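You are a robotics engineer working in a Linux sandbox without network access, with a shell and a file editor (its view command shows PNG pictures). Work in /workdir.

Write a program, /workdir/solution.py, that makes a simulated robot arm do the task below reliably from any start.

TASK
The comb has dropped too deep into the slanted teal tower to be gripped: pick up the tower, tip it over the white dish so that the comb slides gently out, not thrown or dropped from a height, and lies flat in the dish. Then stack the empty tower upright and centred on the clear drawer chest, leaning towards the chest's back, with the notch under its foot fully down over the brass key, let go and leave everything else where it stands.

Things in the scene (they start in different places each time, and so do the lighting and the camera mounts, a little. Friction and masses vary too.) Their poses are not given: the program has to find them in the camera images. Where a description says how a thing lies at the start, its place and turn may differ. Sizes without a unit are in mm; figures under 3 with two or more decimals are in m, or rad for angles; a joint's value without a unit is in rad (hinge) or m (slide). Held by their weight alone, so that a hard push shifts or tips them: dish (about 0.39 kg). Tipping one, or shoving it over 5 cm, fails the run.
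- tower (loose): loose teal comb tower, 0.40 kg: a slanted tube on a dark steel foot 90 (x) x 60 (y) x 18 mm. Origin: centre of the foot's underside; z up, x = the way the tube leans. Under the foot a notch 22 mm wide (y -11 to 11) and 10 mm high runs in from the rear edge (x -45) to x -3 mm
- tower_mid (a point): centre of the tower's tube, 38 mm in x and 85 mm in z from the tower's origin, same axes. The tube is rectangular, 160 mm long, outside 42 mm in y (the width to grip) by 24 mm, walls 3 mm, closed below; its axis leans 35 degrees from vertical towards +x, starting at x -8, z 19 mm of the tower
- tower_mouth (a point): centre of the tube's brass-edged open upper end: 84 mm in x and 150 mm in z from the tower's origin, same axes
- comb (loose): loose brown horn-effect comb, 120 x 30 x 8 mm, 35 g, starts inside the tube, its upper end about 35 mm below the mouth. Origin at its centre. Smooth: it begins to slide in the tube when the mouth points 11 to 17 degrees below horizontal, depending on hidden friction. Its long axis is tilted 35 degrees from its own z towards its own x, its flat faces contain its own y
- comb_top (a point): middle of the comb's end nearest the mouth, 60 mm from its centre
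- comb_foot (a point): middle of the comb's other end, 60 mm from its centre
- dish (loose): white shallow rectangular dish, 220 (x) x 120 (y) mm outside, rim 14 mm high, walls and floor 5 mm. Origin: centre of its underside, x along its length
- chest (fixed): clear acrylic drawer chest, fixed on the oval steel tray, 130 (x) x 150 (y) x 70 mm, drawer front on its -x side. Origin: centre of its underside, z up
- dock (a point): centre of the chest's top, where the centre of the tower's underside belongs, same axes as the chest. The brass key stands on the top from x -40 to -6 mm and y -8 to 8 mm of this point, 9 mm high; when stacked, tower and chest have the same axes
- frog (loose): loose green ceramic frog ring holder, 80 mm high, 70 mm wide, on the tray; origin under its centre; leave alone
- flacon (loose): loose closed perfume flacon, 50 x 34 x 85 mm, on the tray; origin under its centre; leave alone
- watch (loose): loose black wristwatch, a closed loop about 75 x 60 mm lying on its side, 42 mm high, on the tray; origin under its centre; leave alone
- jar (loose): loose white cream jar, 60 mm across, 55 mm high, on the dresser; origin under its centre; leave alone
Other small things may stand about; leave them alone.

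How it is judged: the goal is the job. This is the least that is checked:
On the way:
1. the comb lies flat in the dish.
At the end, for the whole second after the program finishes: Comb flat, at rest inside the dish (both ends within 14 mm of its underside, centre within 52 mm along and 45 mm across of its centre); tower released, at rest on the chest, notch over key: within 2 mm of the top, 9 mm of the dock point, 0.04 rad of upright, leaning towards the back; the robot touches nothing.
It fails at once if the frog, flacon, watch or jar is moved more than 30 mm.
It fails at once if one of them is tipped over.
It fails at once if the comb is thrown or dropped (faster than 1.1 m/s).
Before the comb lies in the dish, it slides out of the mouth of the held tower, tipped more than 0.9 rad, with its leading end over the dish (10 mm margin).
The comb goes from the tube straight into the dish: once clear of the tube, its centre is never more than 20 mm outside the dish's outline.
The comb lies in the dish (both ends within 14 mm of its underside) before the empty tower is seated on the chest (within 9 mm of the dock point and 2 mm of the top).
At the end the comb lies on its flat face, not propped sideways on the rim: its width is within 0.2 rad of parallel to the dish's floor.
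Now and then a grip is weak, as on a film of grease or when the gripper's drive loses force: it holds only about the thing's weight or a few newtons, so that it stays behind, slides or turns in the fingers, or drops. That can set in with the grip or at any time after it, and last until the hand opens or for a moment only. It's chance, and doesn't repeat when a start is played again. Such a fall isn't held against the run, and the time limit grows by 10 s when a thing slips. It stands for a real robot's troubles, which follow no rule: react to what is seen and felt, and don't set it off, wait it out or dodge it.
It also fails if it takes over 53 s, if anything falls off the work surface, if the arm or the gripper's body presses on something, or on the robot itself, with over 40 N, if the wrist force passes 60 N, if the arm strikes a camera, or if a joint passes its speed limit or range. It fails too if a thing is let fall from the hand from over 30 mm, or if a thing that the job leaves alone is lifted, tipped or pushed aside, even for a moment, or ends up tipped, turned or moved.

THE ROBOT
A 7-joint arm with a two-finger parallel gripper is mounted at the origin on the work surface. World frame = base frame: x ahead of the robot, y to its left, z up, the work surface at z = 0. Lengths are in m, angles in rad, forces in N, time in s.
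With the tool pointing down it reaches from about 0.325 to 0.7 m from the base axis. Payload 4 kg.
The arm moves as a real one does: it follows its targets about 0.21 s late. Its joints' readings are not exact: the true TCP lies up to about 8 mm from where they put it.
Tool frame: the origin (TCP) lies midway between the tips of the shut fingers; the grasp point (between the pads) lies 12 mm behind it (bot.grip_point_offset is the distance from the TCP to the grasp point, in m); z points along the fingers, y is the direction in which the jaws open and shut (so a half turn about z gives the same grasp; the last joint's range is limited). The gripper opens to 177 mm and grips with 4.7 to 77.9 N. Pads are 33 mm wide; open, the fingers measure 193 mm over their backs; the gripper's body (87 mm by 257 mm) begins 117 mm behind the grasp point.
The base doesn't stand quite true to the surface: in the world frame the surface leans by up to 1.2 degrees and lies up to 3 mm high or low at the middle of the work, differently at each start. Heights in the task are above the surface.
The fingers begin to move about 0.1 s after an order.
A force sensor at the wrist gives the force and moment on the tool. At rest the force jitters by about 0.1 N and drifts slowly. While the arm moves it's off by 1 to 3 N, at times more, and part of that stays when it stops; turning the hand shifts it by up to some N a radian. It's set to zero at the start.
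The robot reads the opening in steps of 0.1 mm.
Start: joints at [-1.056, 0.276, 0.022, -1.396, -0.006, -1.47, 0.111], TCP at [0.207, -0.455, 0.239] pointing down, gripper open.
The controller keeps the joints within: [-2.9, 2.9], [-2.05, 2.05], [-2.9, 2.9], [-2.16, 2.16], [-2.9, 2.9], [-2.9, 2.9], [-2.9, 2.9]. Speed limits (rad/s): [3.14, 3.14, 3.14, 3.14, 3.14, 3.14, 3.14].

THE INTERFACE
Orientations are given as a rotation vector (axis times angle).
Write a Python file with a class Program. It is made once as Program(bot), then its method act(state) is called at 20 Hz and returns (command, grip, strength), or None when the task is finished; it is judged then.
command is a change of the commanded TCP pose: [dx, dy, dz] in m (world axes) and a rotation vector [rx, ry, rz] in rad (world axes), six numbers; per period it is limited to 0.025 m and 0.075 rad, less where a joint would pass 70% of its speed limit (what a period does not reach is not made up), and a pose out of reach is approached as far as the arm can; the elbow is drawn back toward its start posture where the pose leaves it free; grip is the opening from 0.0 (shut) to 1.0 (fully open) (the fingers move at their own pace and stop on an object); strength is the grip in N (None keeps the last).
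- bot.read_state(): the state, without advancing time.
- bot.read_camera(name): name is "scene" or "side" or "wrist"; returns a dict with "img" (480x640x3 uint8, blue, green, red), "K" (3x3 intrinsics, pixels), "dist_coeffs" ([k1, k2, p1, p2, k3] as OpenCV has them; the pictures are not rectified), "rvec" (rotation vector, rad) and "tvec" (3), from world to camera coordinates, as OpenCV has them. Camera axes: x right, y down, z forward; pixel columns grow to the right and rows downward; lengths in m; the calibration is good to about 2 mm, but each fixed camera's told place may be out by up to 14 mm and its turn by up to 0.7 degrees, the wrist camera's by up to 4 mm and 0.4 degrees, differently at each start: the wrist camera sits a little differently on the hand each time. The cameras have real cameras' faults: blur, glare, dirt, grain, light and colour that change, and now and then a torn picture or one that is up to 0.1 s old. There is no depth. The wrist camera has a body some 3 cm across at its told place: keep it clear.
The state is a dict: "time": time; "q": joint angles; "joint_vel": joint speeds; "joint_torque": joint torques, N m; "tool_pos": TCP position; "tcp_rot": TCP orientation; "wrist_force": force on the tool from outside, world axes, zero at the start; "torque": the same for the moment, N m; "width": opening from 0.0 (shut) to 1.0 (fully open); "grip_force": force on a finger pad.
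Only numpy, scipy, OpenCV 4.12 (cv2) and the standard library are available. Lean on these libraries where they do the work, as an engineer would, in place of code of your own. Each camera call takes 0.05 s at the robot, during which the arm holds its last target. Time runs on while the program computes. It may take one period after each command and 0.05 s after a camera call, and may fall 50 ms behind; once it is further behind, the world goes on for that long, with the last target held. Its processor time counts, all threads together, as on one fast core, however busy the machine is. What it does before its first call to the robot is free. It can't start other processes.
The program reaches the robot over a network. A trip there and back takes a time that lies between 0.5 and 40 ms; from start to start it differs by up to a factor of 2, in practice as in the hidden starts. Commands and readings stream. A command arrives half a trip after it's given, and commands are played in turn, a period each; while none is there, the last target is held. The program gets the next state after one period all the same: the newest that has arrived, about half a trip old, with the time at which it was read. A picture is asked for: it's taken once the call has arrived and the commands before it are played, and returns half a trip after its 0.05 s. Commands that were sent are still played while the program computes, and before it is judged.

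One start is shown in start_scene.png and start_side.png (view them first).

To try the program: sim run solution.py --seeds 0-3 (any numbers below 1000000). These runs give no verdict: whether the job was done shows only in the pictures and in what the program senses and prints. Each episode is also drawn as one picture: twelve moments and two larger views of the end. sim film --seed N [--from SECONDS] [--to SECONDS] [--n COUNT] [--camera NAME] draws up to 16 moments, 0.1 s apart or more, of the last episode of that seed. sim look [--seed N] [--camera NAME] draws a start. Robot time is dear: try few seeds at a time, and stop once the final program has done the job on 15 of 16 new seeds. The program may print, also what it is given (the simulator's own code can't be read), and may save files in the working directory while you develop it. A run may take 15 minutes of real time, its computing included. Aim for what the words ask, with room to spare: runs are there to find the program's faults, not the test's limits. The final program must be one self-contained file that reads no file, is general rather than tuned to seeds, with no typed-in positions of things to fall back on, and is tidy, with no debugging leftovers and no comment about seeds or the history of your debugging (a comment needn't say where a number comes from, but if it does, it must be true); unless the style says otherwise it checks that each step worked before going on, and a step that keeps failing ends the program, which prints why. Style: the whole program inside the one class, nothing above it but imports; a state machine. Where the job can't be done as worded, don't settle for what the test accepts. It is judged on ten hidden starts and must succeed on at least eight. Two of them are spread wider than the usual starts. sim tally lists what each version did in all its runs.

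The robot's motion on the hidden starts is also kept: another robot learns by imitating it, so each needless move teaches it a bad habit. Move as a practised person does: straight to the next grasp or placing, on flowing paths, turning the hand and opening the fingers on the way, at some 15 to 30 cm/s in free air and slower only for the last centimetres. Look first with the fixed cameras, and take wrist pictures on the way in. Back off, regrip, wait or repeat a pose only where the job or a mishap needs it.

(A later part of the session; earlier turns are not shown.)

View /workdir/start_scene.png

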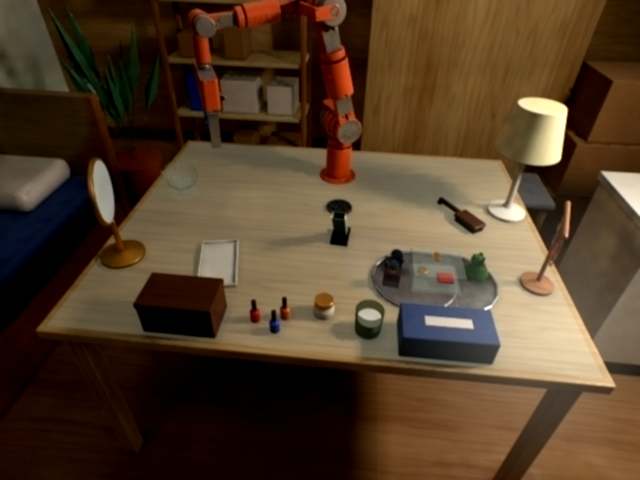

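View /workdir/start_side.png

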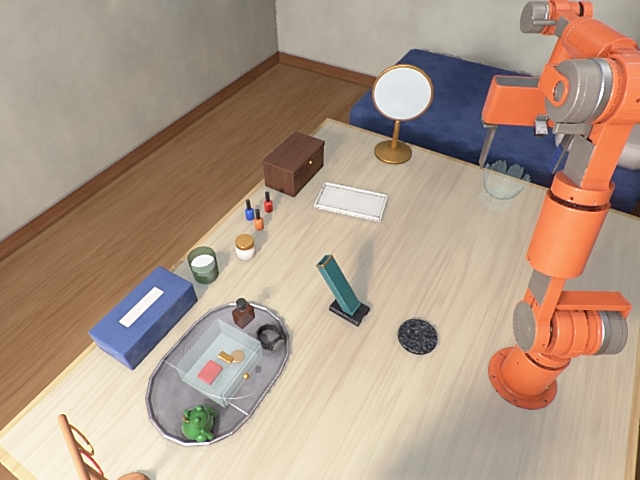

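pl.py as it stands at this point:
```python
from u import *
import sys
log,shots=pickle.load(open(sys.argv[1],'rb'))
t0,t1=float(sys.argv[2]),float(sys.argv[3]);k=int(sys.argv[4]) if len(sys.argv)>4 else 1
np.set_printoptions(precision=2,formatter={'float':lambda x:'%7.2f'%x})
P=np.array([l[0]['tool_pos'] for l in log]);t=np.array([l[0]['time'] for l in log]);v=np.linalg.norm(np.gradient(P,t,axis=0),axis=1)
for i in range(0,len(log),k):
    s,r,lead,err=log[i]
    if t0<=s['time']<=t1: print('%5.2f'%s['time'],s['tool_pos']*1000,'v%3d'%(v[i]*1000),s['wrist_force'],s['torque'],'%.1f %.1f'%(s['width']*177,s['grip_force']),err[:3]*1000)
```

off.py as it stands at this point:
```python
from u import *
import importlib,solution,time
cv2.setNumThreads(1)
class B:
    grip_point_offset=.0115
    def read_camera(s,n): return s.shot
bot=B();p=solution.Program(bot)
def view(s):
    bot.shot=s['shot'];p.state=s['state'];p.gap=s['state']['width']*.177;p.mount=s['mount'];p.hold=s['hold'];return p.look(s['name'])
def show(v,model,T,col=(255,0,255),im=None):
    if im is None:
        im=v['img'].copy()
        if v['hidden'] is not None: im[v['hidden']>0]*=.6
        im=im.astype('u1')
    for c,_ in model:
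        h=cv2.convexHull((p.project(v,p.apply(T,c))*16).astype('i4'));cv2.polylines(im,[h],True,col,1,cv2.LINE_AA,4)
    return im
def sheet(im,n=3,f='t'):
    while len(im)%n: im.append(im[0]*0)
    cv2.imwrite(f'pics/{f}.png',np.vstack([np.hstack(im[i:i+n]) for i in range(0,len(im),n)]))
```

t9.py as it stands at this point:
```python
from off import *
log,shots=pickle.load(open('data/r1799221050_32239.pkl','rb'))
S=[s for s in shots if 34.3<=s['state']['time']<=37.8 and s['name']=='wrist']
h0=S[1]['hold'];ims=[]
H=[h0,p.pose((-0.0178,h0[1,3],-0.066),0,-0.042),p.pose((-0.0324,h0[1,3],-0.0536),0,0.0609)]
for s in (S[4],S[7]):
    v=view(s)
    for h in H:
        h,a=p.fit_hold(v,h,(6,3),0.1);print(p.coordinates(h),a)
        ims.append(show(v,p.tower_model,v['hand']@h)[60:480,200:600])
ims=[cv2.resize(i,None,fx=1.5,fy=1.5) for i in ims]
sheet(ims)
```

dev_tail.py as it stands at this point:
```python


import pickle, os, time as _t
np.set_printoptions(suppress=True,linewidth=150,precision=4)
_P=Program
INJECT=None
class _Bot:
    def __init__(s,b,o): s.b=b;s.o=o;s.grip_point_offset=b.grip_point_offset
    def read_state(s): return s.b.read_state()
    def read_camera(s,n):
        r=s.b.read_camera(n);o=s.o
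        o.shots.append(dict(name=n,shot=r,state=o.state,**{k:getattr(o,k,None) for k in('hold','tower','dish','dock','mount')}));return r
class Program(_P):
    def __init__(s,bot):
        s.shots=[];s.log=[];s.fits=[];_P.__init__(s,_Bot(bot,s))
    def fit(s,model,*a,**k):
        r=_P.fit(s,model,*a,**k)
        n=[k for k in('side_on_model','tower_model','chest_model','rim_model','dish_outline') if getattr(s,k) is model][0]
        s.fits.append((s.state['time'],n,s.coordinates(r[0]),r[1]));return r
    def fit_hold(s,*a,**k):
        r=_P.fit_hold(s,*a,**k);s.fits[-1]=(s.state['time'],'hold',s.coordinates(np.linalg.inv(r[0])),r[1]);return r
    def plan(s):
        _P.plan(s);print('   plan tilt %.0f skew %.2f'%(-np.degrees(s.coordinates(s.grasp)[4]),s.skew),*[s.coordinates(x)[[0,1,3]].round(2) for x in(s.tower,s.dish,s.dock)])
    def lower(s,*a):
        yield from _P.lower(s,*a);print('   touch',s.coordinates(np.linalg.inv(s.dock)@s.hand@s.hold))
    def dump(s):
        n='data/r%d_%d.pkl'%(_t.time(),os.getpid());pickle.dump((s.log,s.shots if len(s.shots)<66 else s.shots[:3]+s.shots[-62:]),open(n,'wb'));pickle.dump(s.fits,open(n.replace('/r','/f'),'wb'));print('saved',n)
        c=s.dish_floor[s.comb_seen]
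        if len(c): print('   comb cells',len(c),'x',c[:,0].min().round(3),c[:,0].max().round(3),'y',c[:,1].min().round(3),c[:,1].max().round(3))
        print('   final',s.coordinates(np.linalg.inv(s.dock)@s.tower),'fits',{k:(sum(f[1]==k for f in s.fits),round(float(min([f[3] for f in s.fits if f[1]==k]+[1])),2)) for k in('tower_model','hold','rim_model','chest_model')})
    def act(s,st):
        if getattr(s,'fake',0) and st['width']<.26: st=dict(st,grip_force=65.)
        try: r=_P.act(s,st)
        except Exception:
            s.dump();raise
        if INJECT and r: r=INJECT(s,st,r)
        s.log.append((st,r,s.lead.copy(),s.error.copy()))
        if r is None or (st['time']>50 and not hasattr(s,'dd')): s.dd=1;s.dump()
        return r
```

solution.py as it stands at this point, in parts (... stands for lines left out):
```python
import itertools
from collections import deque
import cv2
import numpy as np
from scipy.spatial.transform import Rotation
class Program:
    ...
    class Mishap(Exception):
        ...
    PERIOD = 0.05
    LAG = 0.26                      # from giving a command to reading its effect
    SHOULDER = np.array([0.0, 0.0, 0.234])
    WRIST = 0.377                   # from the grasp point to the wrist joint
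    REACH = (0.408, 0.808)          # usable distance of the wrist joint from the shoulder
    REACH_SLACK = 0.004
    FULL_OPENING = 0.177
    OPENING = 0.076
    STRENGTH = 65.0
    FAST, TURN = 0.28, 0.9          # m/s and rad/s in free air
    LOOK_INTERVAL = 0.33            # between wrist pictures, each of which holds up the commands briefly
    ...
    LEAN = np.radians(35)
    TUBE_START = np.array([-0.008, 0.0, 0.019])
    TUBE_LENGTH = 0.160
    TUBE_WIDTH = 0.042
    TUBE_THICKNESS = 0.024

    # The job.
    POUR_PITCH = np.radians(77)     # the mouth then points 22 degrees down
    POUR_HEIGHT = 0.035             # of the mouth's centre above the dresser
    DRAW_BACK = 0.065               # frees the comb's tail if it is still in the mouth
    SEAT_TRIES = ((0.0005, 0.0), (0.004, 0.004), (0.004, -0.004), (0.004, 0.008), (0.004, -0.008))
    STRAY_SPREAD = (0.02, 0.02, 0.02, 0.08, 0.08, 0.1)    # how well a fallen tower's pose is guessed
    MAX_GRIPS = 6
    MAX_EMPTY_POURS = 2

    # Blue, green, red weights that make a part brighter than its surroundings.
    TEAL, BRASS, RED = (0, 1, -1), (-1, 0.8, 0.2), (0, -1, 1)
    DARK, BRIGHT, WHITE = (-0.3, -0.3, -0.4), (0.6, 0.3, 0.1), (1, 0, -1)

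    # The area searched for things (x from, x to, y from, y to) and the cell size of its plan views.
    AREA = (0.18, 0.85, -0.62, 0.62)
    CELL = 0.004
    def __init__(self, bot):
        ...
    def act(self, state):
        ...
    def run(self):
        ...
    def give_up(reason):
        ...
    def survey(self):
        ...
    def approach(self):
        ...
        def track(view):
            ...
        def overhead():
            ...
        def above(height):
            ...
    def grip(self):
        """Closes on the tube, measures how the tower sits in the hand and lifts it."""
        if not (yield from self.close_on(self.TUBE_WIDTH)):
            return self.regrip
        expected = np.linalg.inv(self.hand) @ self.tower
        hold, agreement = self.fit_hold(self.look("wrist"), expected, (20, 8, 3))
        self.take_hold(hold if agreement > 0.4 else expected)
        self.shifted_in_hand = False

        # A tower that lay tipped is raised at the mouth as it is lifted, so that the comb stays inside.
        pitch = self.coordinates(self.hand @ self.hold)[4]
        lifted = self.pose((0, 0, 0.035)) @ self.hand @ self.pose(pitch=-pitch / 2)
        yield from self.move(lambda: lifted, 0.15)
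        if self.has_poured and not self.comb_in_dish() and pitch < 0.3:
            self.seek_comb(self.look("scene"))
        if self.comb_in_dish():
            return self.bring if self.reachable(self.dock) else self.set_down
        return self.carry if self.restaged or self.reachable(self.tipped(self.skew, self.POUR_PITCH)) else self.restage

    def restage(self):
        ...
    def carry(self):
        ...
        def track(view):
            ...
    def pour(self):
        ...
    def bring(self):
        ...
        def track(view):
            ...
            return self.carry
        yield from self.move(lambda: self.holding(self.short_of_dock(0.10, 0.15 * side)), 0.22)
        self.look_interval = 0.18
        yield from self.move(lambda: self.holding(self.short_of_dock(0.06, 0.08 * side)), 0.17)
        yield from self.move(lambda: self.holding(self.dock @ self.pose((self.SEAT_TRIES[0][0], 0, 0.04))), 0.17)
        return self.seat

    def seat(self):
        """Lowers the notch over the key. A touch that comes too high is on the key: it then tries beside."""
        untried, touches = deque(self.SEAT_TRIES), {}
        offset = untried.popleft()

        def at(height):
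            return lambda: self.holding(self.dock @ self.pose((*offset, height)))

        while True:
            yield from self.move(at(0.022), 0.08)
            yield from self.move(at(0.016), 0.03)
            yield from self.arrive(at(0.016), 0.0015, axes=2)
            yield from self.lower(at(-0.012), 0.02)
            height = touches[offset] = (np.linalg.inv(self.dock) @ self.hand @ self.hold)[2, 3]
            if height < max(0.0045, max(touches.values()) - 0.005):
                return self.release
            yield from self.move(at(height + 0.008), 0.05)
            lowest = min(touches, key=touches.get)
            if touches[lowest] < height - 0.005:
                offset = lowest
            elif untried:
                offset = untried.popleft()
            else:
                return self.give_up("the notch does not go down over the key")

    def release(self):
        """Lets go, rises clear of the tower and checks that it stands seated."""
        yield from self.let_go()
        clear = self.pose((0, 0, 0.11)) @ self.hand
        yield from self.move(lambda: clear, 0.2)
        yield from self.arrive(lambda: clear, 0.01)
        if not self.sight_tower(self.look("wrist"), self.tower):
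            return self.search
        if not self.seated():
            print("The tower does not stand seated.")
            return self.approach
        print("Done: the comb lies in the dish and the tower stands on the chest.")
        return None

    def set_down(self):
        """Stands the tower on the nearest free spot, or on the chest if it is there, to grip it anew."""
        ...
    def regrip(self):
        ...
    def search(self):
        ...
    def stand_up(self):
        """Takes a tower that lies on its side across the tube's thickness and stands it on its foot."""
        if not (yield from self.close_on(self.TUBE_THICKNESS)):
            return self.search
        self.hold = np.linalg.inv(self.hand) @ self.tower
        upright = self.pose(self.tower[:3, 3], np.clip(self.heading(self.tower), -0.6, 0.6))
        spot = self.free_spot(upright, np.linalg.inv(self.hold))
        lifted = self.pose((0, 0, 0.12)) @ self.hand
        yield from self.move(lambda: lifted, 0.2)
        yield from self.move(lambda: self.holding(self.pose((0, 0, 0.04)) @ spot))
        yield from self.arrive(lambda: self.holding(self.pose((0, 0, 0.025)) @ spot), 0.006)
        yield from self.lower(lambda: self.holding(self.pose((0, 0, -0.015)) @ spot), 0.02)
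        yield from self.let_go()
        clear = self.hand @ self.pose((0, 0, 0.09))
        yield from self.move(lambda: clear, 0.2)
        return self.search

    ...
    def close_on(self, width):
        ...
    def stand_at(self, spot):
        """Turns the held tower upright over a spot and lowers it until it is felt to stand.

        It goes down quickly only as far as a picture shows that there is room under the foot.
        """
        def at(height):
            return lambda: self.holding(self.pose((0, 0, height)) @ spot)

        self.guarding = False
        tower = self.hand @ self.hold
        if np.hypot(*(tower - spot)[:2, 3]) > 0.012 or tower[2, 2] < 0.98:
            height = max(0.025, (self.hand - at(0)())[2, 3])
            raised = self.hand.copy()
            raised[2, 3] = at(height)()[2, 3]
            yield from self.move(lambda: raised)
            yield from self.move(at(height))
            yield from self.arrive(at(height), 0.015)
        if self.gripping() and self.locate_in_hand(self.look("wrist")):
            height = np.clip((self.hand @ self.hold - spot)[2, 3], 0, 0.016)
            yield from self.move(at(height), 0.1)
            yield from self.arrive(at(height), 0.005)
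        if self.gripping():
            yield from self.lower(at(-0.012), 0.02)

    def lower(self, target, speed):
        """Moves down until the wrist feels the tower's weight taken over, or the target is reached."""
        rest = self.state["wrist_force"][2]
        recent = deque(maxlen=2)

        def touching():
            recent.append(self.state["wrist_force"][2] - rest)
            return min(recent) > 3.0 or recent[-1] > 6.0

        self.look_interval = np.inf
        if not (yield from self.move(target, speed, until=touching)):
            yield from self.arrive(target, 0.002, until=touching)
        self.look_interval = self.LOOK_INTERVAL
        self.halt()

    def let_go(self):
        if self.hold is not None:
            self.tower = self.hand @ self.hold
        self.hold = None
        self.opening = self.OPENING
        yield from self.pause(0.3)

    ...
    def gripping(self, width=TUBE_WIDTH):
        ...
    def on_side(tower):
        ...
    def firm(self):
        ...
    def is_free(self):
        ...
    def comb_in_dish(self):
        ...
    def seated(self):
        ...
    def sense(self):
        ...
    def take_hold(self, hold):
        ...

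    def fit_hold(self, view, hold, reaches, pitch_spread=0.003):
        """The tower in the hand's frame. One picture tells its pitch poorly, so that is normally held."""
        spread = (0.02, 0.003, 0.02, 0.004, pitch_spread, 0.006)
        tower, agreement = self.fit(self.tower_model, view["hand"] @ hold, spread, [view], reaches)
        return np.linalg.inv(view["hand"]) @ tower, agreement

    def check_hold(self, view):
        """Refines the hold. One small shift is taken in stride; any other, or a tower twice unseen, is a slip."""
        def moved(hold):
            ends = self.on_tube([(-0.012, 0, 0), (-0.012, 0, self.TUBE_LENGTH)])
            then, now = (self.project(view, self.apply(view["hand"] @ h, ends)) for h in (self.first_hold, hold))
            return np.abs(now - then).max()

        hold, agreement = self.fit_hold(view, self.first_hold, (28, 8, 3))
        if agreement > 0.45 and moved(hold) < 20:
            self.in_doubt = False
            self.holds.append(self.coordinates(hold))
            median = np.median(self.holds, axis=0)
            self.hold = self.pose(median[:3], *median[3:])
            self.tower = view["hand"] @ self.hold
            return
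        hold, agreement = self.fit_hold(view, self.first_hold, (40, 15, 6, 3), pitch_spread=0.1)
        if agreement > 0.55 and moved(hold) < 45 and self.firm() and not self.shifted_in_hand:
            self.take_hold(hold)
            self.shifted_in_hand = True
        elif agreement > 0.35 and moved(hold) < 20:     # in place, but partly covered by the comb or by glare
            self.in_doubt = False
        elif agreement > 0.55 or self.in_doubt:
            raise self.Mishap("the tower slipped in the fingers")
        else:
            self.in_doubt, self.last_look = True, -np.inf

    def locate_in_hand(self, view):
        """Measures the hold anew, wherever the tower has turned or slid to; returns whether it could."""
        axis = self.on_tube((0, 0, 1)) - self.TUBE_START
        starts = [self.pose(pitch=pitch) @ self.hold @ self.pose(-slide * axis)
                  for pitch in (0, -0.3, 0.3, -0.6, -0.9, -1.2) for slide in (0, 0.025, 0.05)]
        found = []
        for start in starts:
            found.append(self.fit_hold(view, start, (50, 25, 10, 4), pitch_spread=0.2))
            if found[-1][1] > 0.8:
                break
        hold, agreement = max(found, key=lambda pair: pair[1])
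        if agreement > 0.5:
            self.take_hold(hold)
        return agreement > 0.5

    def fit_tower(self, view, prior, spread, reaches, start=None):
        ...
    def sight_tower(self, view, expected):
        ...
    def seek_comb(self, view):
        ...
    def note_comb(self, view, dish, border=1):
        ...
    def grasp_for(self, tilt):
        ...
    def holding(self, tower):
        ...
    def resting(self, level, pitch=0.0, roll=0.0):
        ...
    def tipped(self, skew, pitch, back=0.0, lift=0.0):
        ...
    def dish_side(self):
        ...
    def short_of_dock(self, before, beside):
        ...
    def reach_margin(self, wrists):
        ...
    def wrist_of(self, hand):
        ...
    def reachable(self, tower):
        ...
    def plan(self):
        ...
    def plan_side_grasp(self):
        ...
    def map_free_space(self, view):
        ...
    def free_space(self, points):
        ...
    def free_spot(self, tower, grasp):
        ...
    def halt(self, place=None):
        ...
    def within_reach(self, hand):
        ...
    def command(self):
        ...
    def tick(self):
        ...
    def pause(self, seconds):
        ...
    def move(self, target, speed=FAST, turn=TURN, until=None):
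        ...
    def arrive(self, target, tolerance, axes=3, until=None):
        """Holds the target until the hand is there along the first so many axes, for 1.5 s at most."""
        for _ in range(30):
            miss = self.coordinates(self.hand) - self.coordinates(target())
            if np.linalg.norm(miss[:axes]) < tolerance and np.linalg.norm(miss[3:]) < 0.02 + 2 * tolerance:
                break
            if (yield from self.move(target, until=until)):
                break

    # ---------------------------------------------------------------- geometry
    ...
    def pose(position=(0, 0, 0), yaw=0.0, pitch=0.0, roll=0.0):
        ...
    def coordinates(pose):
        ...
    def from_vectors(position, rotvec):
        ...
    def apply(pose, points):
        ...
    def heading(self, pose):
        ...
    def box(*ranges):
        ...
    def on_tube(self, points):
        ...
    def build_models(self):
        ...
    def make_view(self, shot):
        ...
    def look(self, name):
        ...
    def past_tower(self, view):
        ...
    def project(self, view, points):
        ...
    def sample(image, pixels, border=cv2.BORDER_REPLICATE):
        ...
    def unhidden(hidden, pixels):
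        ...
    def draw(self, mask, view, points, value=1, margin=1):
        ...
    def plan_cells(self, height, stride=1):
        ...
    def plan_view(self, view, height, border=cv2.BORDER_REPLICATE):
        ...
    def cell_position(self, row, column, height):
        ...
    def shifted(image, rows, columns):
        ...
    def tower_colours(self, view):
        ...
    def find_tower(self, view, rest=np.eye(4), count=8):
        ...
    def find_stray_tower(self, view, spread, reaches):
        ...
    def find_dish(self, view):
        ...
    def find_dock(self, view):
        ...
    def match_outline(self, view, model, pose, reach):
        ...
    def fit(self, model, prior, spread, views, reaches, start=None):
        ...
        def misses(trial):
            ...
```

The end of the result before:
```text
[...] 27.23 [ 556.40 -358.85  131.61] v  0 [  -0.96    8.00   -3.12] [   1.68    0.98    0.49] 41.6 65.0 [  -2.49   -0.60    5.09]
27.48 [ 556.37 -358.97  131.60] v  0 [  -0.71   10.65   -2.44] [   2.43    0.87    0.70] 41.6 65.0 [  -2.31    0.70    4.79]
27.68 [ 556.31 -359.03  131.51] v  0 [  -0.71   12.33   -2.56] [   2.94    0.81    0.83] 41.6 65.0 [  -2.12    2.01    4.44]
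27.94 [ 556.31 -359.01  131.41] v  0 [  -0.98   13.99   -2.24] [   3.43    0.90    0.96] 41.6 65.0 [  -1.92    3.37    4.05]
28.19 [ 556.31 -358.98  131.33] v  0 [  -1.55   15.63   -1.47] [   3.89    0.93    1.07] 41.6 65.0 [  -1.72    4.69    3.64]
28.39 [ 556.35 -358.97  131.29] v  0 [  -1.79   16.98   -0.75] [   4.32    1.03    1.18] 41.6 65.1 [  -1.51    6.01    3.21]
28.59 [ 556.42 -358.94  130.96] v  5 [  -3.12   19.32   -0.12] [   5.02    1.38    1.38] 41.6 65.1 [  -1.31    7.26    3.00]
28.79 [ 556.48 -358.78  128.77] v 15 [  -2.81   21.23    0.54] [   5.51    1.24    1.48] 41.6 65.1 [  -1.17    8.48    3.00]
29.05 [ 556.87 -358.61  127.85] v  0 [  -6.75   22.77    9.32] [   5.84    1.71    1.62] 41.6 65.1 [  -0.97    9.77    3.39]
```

```bash
cd /workdir && python3 pl.py data/r1799221414_7299.pkl 7.7 8.4 1 | cut -c1-200; cat > t9.py <<'E'
from off import *
log,shots=pickle.load(open('data/r1799221414_7299.pkl','rb'))
S=[s for s in shots if s['name']=='wrist' and s['hold'] is not None]
h0=np.linalg.inv(p.pose((0.024,0.0019,0.0662),0.004,-0.5222,0.003))
print(p.coordinates(h0))
for s in S[::3]:
    v=view(s)
    out=[]
    for reaches,ps in (((28,8,3),0.003),((28,8,3),0.1),((40,15,6,3),0.1),((28,12,6,3,3),0.03)):
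        h,a=p.fit_hold(v,h0,reaches,ps); out.append('%s %.2f'%(p.coordinates(np.linalg.inv(h))[[0,2,4]].round(4),a))
    print('%.2f'%s['state']['time'],*out)
ims=[]
for s in (S[0],S[12]):
    v=view(s)
    for h in (h0,p.fit_hold(v,h0,(28,8,3))[0],p.fit_hold(v,h0,(40,15,6,3),.1)[0]):
        ims.append(show(v,p.tower_model,v['hand']@h)[0:480,200:600])
sheet([cv2.resize(i,None,fx=1.5,fy=1.5) for i in ims])
E
python3 t9.py
```

View /workdir/pics/t.png

```text
 7.72 [ 386.25  327.79   90.75] v199 [  -1.16    1.44   -5.48] [   0.15    0.03    0.01] 41.6 65.0 [  -2.30   -1.12    2.75]
 7.77 [ 381.13  335.79   89.74] v164 [  -1.82    2.45   -3.54] [   0.31    0.24    0.01] 41.6 65.0 [  -2.30   -1.12    2.75]
 7.82 [ 378.12  341.87   88.32] v124 [  -0.93    2.83   -2.97] [   0.35   -0.10   -0.00] 41.6 65.0 [  -2.30   -1.12    2.75]
 7.92 [ 371.84  348.62   84.11] v 81 [  -1.58    2.76   -3.98] [   0.29   -0.18   -0.02] 41.6 65.0 [  -2.30   -1.12    2.75]
 7.97 [ 369.33  350.45   82.24] v 66 [  -0.56    1.69   -4.01] [   0.21   -0.23    0.00] 41.6 65.0 [  -2.30   -1.12    2.75]
 8.02 [ 367.17  351.55   80.39] v 58 [  -1.11    1.77   -4.07] [   0.24   -0.29   -0.00] 41.6 65.0 [  -2.30   -1.12    2.75]
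 8.07 [ 365.52  352.10   78.19] v 54 [  -2.00    1.85   -4.86] [   0.28   -0.36   -0.01] 41.6 65.0 [  -2.30   -1.12    2.75]
 8.12 [ 364.36  351.90   75.71] v 55 [  -1.76    1.73   -5.23] [   0.33   -0.41   -0.03] 41.6 65.0 [  -2.30   -1.12    2.75]
 8.17 [ 363.86  350.79   73.04] v 59 [  -1.91    1.87   -4.76] [   0.38   -0.48   -0.03] 41.6 65.0 [  -2.30   -1.12    2.75]
 8.28 [ 364.37  347.39   67.12] v 53 [  -0.05    1.32   -5.77] [   0.36   -0.81   -0.03] 41.6 65.0 [  -2.30   -1.12    2.75]
 8.32 [ 364.81  345.93   65.19] v 36 [  -0.51    0.38   -5.34] [   0.16   -0.93    0.07] 41.6 65.0 [  -2.30   -1.12    2.75]
 8.38 [ 363.91  346.20   63.71] v 38 [  -1.76    0.66   -4.24] [   0.33   -0.80   -0.01] 41.6 65.0 [  -2.30   -1.12    2.75]
[-0.0538 -0.0019 -0.0454 -0.0063  0.5222 -0.0058]
5.69 [ 0.024   0.066  -0.5209] 0.93 [ 0.0241  0.0657 -0.5181] 0.95 [ 0.0241  0.0657 -0.5181] 0.95 [ 0.0241  0.0657 -0.5182] 0.95
6.76 [ 0.0239  0.0663 -0.5217] 0.89 [ 0.0239  0.0662 -0.5208] 0.90 [ 0.0239  0.0662 -0.5208] 0.90 [ 0.0239  0.0662 -0.5208] 0.90
7.82 [ 0.0238  0.0666 -0.5179] 0.94 [ 0.0238  0.0662 -0.5119] 0.94 [ 0.0238  0.0662 -0.5119] 0.94 [ 0.0238  0.0662 -0.512 ] 0.94
8.88 [ 0.0285  0.0632 -0.5209] 0.78 [ 0.0233  0.0661 -0.464 ] 0.98 [ 0.0233  0.0661 -0.4641] 0.98 [ 0.0233  0.0662 -0.4649] 0.98
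9.93 [ 0.0285  0.0633 -0.5208] 0.78 [ 0.0232  0.0662 -0.4648] 0.97 [ 0.0232  0.0662 -0.4648] 0.97 [ 0.0232  0.0663 -0.4656] 0.97
10.99 [ 0.0287  0.0632 -0.5208] 0.78 [ 0.0244  0.0656 -0.4759] 0.88 [ 0.0232  0.0664 -0.4645] 0.96 [ 0.0232  0.0665 -0.4657] 0.96
12.05 [ 0.0283  0.0639 -0.5212] 0.73 [ 0.0233  0.0659 -0.4594] 0.93 [ 0.0234  0.0658 -0.4587] 0.93 [ 0.0233  0.0659 -0.4598] 0.91
13.12 [ 0.0293  0.0625 -0.5215] 0.74 [ 0.0235  0.0656 -0.4591] 0.92 [ 0.0235  0.0656 -0.4591] 0.92 [ 0.0235  0.0658 -0.46  ] 0.92
14.18 [ 0.0302  0.0613 -0.5216] 0.72 [ 0.024   0.0646 -0.456 ] 0.88 [ 0.0237  0.065  -0.4547] 0.87 [ 0.0237  0.0651 -0.4556] 0.88
14.78 [ 0.0297  0.0621 -0.5216] 0.73 [ 0.0236  0.0653 -0.4566] 0.89 [ 0.0236  0.0654 -0.457 ] 0.89 [ 0.0235  0.0655 -0.4581] 0.89
15.39 [ 0.0298  0.0619 -0.5216] 0.72 [ 0.0235  0.0655 -0.4582] 0.89 [ 0.0235  0.0655 -0.4582] 0.89 [ 0.0235  0.0656 -0.4591] 0.89
16.31 [ 0.0296  0.0623 -0.5214] 0.75 [ 0.0237  0.0651 -0.4557] 0.90 [ 0.0237  0.065  -0.4552] 0.89 [ 0.0237  0.0652 -0.4563] 0.91
17.92 [ 0.0296  0.0623 -0.5214] 0.74 [ 0.0237  0.0654 -0.4574] 0.93 [ 0.0237  0.0654 -0.4574] 0.92 [ 0.0236  0.0655 -0.4582] 0.92
19.57 [ 0.0295  0.0625 -0.5214] 0.74 [ 0.0236  0.0655 -0.4579] 0.92 [ 0.0236  0.0655 -0.4577] 0.92 [ 0.0236  0.0655 -0.4586] 0.91
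20.63 [ 0.0294  0.0624 -0.5215] 0.73 [ 0.0236  0.0653 -0.457 ] 0.91 [ 0.0236  0.0653 -0.4572] 0.90 [ 0.0236  0.0654 -0.4583] 0.92
22.44 [ 0.0292  0.0626 -0.5215] 0.71 [ 0.0236  0.0654 -0.4597] 0.90 [ 0.0236  0.0654 -0.4597] 0.90 [ 0.0236  0.0654 -0.4605] 0.90
23.50 [ 0.0294  0.0626 -0.5214] 0.74 [ 0.0237  0.0654 -0.4575] 0.92 [ 0.0236  0.0655 -0.4577] 0.91 [ 0.0236  0.0655 -0.4584] 0.92
24.57 [ 0.0296  0.0622 -0.5215] 0.76 [ 0.0238  0.0653 -0.4588] 0.93 [ 0.0237  0.0653 -0.458 ] 0.94 [ 0.0237  0.0654 -0.4588] 0.93
26.27 [ 0.0295  0.0625 -0.5214] 0.74 [ 0.0237  0.0654 -0.4579] 0.92 [ 0.0237  0.0654 -0.4575] 0.91 [ 0.0237  0.0655 -0.4583] 0.91
27.33 [ 0.0295  0.0623 -0.5215] 0.73 [ 0.0236  0.0654 -0.4571] 0.92 [ 0.0236  0.0654 -0.4569] 0.91 [ 0.0236  0.0655 -0.4579] 0.91
28.89 [ 0.029   0.0624 -0.5214] 0.75 [ 0.0236  0.0653 -0.4622] 0.92 [ 0.0236  0.0652 -0.462 ] 0.91 [ 0.0236  0.0653 -0.4629] 0.91
```

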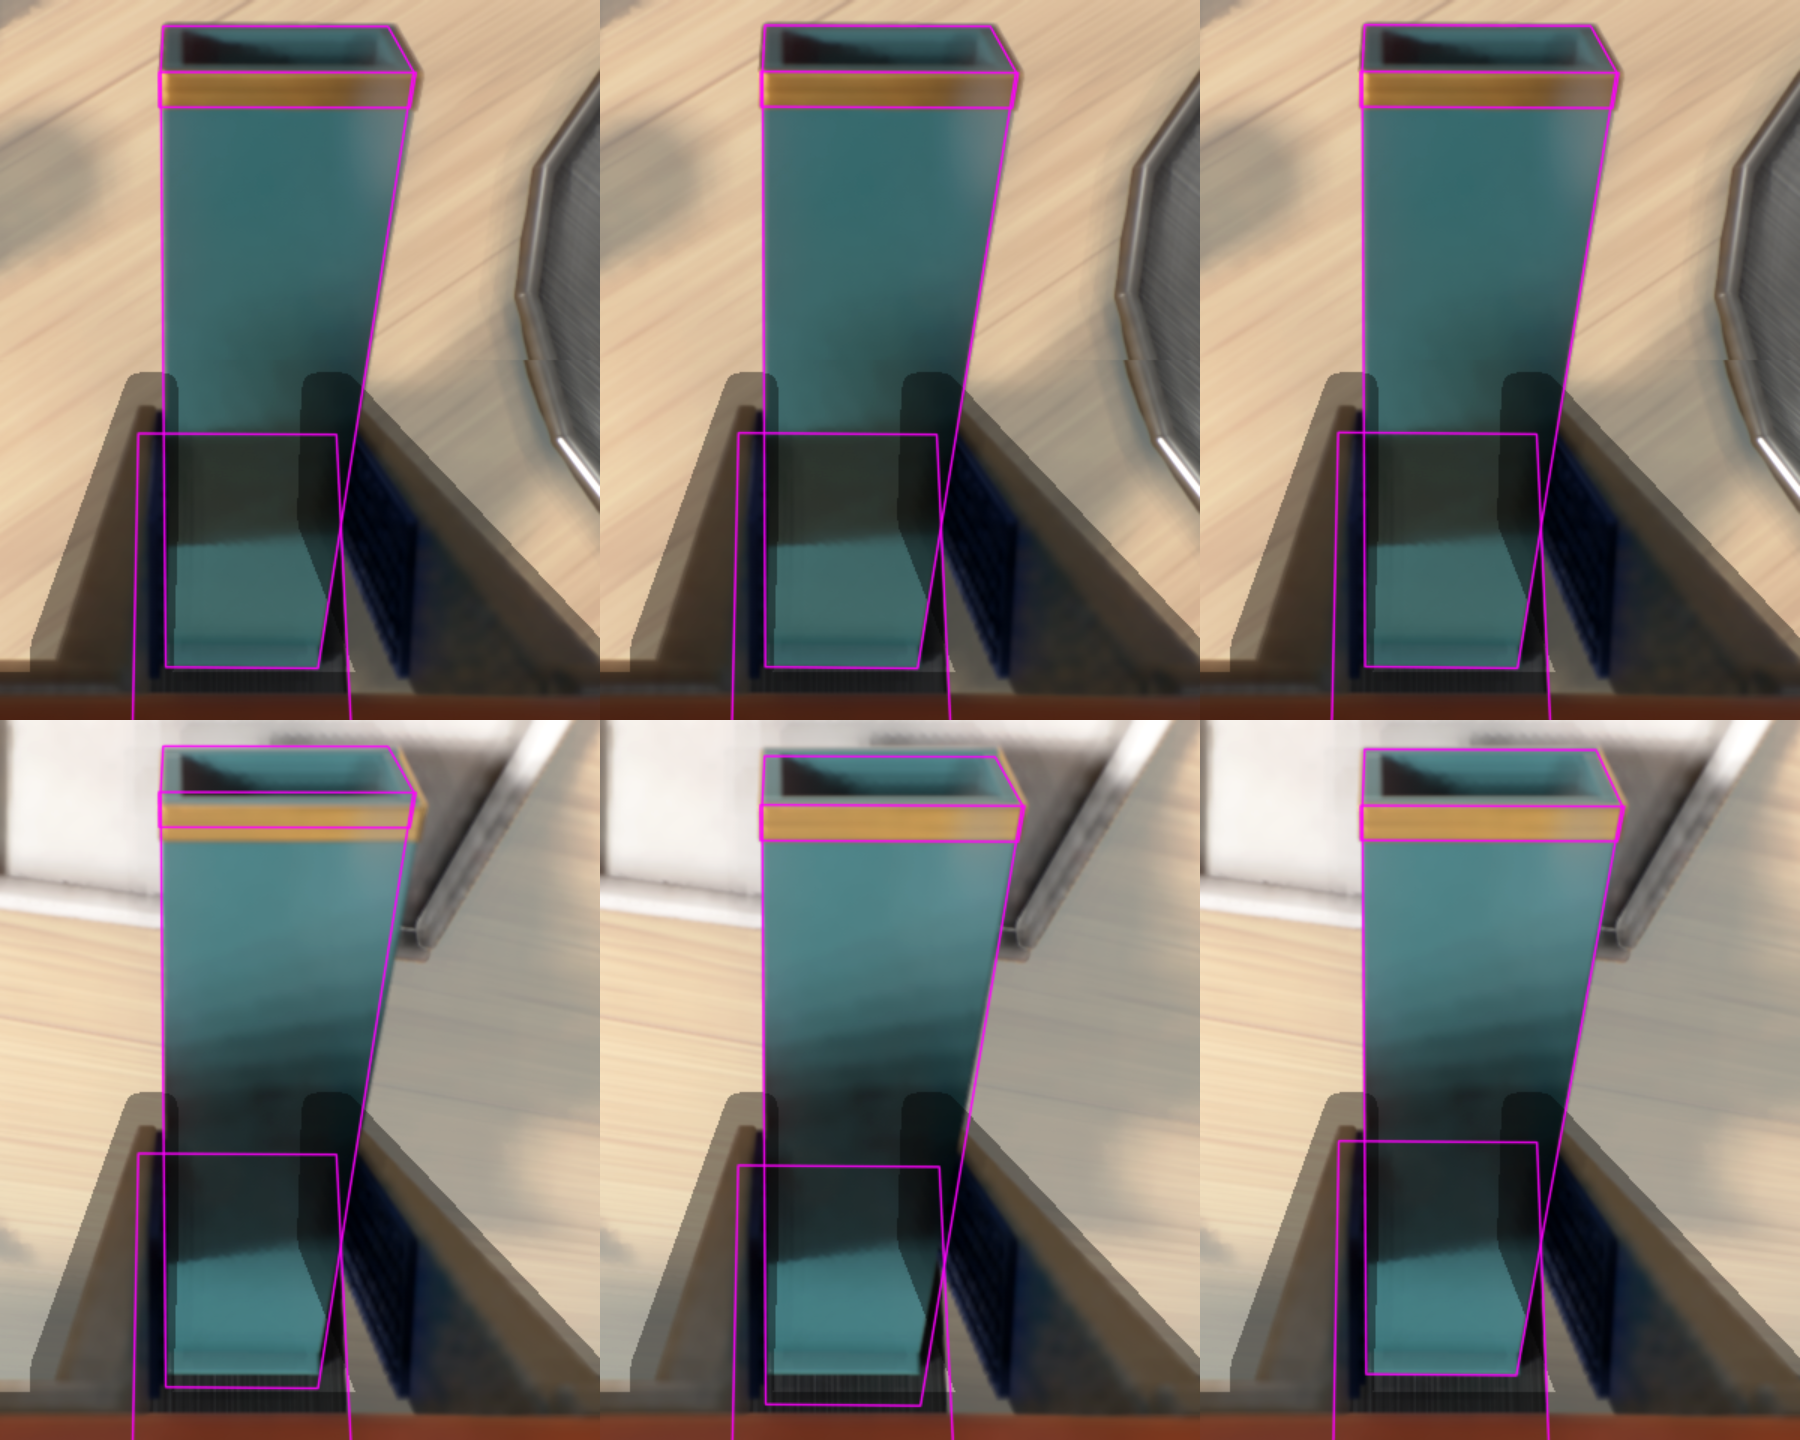

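```bash
cd /workdir && ls -t data/r*.pkl | wc -l; cat > t9.py <<'E'
from off import *
import glob,os
for f in sorted(glob.glob('data/r*.pkl'),key=os.path.getmtime)[-34:]:
    try: log,shots=pickle.load(open(f,'rb'))
    except Exception: continue
    S=[s for s in shots if s['name']=='wrist' and s['hold'] is not None and abs(s['state']['width']*.177-.042)<.002]
    if len(S)<8: continue
    out=[]
    for s in S:
        v=view(s);h0=s['hold']
        h1,a1=p.fit_hold(v,h0,(28,8,3));h2,a2=p.fit_hold(v,h0,(28,12,6,3),.1)
        out.append((s['state']['time'],p.coordinates(h2)[4]-p.coordinates(h0)[4],a1,a2,p.coordinates(h0)[4]))
    o=np.array(out)
    print(f[-15:],'tilt %.2f'%o[-1,4],' '.join('%d/%d'%(round(1000*x[1]),round(100*(x[3]-x[2]))) for x in o[::max(1,len(o)//24)]))
E
python3 t9.py
```

```text
7
21007_32241.pkl tilt 0.03 -3/-1 -1/0 -1/-2 -1/0 -3/0 -5/3 -5/4 19/1 19/1 20/0 21/2 -2/0 -3/13 -6/12 7/-14 18/12 -1/1 -2/4 0/-1 -2/-2 14/0 -2/1 -3/-1 -2/-1 -2/-2 -2/0 -2/-3 -1/-2 0/1 0/-1 15/3
21033_32239.pkl tilt 0.03 -7/14 0/0 0/0 0/0 -44/-4 -81/26 0/0 0/0 24/7 -10/6 24/3 23/0 -5/-7 -5/10 -8/12 -1/-1 -2/-2 -1/0 -1/1 0/0 20/15 0/0 0/0 -1/0 -1/0 0/-1 0/3 0/3 1/0 9/2
21050_32239.pkl tilt 0.03 -7/14 0/0 0/0 0/0 -44/-4 -81/26 0/0 0/0 24/7 -10/6 24/3 23/0 -5/-7 -5/10 -8/12 -1/-1 -2/-2 -1/0 -1/1 0/0 20/15 0/0 0/0 -1/0 -1/0 0/-1 0/3 0/3 1/0 9/2 1/0
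221314_7298.pkl tilt 0.13 -1/0 -1/0 0/1 1/4 0/0 0/0 -1/0 0/0 17/9 0/0 -1/1 -2/-5 -3/-4 -3/0 -2/3 15/7 5/1 3/0 1/-1 0/1 14/15 -2/-1 -2/-2 -1/-1 -2/0 -2/-1 -1/-2 0/0 0/1 -1/0 0/2 -1/4
221319_7300.pkl tilt 0.52 -55/-13 -52/-10 -49/-13 5/0 6/5 8/5 -11/0 2/1 -51/-13 -54/-20 -54/-14 -56/-6 -59/-16 -58/-14 -59/-19 -55/-15 -52/-16 -50/-6 -50/-10 -49/-12 -68/-7 -63/-2 -60/-3 -61/-9 -60/-10 -56/-5 -57/-10 -55/-9 -56/-11 -57/-11 -59/-6 -59/-10
221360_7297.pkl tilt 0.55 8/0 0/0 -8/1 -7/1 -5/0 16/3 0/0 -5/1 -5/1 -7/3 -7/5 -5/3 -8/4 -9/4 -9/5 -8/3 -13/9 -9/1 -4/2 -3/-4 -5/-3 -19/-3 -11/3 -12/3 -11/3 -12/3 -16/5 -13/2 -14/5 -20/5 -17/1
221414_7299.pkl tilt 0.52 -4/1 -2/0 -3/0 -10/0 -57/19 -58/19 -57/18 -60/12 -61/20 -63/19 -63/17 -64/18 -68/15 -66/16 -65/19 -65/17 -65/15 -63/17 -65/17 -65/18 -65/16 -65/16 -60/17 -65/17 -65/18 -64/16 -57/16 -65/18 -65/16 -66/14 -60/18
```

```bash
cd /workdir && cp solution.py v_prev.py && cat > e9.py <<'E'
exec(open('ed.py').read())
B('    def check_hold(self, view):','    def locate_in_hand','''    def check_hold(self, view):
        """Refines the hold. Small shifts are taken in stride; a large one, or a tower twice unseen, is a slip."""
        def moved(hold):
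            ends = self.on_tube([(-0.012, 0, 0), (-0.012, 0, self.TUBE_LENGTH)])
            then, now = (self.project(view, self.apply(view["hand"] @ h, ends)) for h in (self.first_hold, hold))
            return np.abs(now - then).max()

        hold, agreement = self.fit_hold(view, self.first_hold, (28, 8, 3))
        free_hold, free_agreement = self.fit_hold(view, self.first_hold, (40, 15, 6, 3), pitch_spread=0.1)
        change = self.coordinates(free_hold @ np.linalg.inv(self.first_hold))
        pivoted = free_agreement > agreement + 0.1 and abs(change[4]) > 0.025 and np.linalg.norm(change[:3]) < 0.005
        doubted, self.in_doubt = self.in_doubt, False
        if agreement > 0.45 and moved(hold) < 20 and not pivoted:
            self.holds.append(self.coordinates(hold))
            median = np.median(self.holds, axis=0)
            self.hold = self.pose(median[:3], *median[3:])
            self.tower = view["hand"] @ self.hold
        elif free_agreement > 0.35 and moved(free_hold) < 20 and not pivoted:
            return                  # in place, but partly covered by the comb or by glare
        elif free_agreement > 0.55 and moved(free_hold) < 45 and self.firm() and self.shifts < self.MAX_SHIFTS:
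            print("The tower shifted a little in the fingers.")
            self.take_hold(free_hold)
            self.shifts += 1
        elif free_agreement > 0.55 or doubted:
            raise self.Mishap("the tower slipped in the fingers")
        else:
            self.in_doubt, self.last_look = True, -np.inf

''')
R("        self.shifted_in_hand = False\n","        self.shifts = 0\n")
R("    MAX_GRIPS = 6\n","    MAX_GRIPS = 6\n    MAX_SHIFTS = 2\n")
R("    SEAT_TRIES = ((0.0005, 0.0), (0.004, 0.004), (0.004, -0.004), (0.004, 0.008), (0.004, -0.008))\n",
  "    SEAT_TRIES = ((0.0005, 0.0), (0.003, 0.0055), (0.003, -0.0055), (0.006, 0.0), (0.004, 0.01), (0.004, -0.01))\n    NOTCH_PLAY = 0.003              # to either side of the key\n")
B('    def seat(self):','    def release(self):','''    def seat(self):
        """Lowers the notch over the key.

        After a touch that seems too high it lifts a little and moves sideways: either the notch's wall is felt
        against the key, so that it was down after all, or it stood on the key and now tries beside.
        """
        untried, highest, keyed = deque(self.SEAT_TRIES), 0.0, False
        offset = untried.popleft()

        def at(height):
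            return lambda: self.holding(self.dock @ self.pose((*offset, height)))

        def from_dock():
            return (np.linalg.inv(self.dock) @ self.hand @ self.hold)[:3, 3]

        yield from self.move(at(0.022), 0.08)
        yield from self.move(at(0.016), 0.03)
        yield from self.arrive(at(0.016), 0.0015, axes=2)
        while True:
            yield from self.feel(at(-0.012))
            height = from_dock()[2]
            if keyed or height < max(0.0045, highest - 0.005):
                self.dock = self.dock @ self.pose((0, 0, max(height, 0)))
                return self.release
            if not untried:
                return self.give_up("the notch does not go down over the key")
            highest, lifted = max(highest, height), at(height + 0.0045)
            yield from self.arrive(lifted, 0.0015)
            side = np.sign(untried[0][1] - offset[1])
            offset = untried.popleft()
            keyed = yield from self.feel(lifted, push=-side * self.dock[:3, 1])
            if keyed:
                offset = self.SEAT_TRIES[0][0], from_dock()[1] - side * self.NOTCH_PLAY
                yield from self.arrive(lifted, 0.0015, axes=2)

''')
B('    def lower(self, target, speed):','    def let_go','''    def feel(self, target, push=(0, 0, 1)):
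        """Creeps towards the target until the wrist feels a push in a direction; returns whether it did."""
        rest = self.state["wrist_force"]
        recent = deque(maxlen=2)

        def touching():
            recent.append(np.subtract(self.state["wrist_force"], rest) @ push)
            return min(recent) > 3.0 or recent[-1] > 6.0

        self.look_interval = np.inf
        touched = (yield from self.move(target, 0.02, until=touching)) or \\
            (yield from self.arrive(target, 0.0015, until=touching))
        self.look_interval = self.LOOK_INTERVAL
        self.halt()
        return touched

''')
R("yield from self.lower(lambda: self.holding(self.pose((0, 0, -0.015)) @ spot), 0.02)","yield from self.feel(lambda: self.holding(self.pose((0, 0, -0.015)) @ spot))")
R("yield from self.lower(at(-0.012), 0.02)","yield from self.feel(at(-0.012))")
R('''        """Holds the target until the hand is there along the first so many axes, for 1.5 s at most."""''',
'''        """Holds the target until the hand is there along the first so many axes, for 1.5 s at most.

        Returns True if until() cut the wait short.
        """''')
R('''            if (yield from self.move(target, until=until)):
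                break
''','''            if (yield from self.move(target, until=until)):
                return True
        return False
''')
W()
E
python3 e9.py; grep -n "lower(" solution.py; awk 'length>120{print FILENAME": "FNR": "length}' solution.py
python3 - <<'E'
s=open('/workdir/dev_tail.py').read()
s=s.replace("""def lower(s,*a):
        yield from _P.lower(s,*a);print('   touch',s.coordinates(np.linalg.inv(s.dock)@s.hand@s.hold))""","""def feel(s,*a,**k):
        r=yield from _P.feel(s,*a,**k);print('   %.1f'%s.state['time'],'side' if k else 'touch',r,s.coordinates(np.linalg.inv(s.dock)@s.hand@s.hold));return r""")
open('/workdir/dev_tail.py','w').write(s)
E
cat > t9.py <<'E'
from off import *
import glob,os
p.firm=lambda:True
for f in sorted(glob.glob('data/r*.pkl'),key=os.path.getmtime):
    log,shots=pickle.load(open(f,'rb'))
    S=[s for s in shots if s['name']=='wrist' and s['hold'] is not None and abs(s['state']['width']*.177-.042)<.002]
    print(f);last=-9
    for s in S:
        t=s['state']['time'];h=getattr(p,'hold',None);v=view(s)
        if t-last>1.2: p.take_hold(s['hold']);p.shifts=0
        else: p.hold=h
        last=t;n=p.shifts
        try: p.check_hold(v)
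        except p.Mishap as e: print(t,e);last=-9
        if p.shifts!=n or p.in_doubt: print(' ',round(t,2),p.shifts,p.in_doubt,p.coordinates(np.linalg.inv(p.hold)))
E
python3 t9.py
```

```text
data/r1799221007_32241.pkl
data/r1799221033_32239.pkl
The tower shifted a little in the fingers.
  35.39 1 False [0.0206 0.0007 0.0651 0.0025 0.042  0.0024]
data/r1799221050_32239.pkl
The tower shifted a little in the fingers.
  35.39 1 False [0.0206 0.0007 0.0651 0.0025 0.042  0.0024]
data/r1799221314_7298.pkl
data/r1799221319_7300.pkl
data/r1799221360_7297.pkl
data/r1799221414_7299.pkl
The tower shifted a little in the fingers.
  8.17 1 False [ 0.0233  0.002   0.0661  0.0061 -0.4635  0.0013]
```

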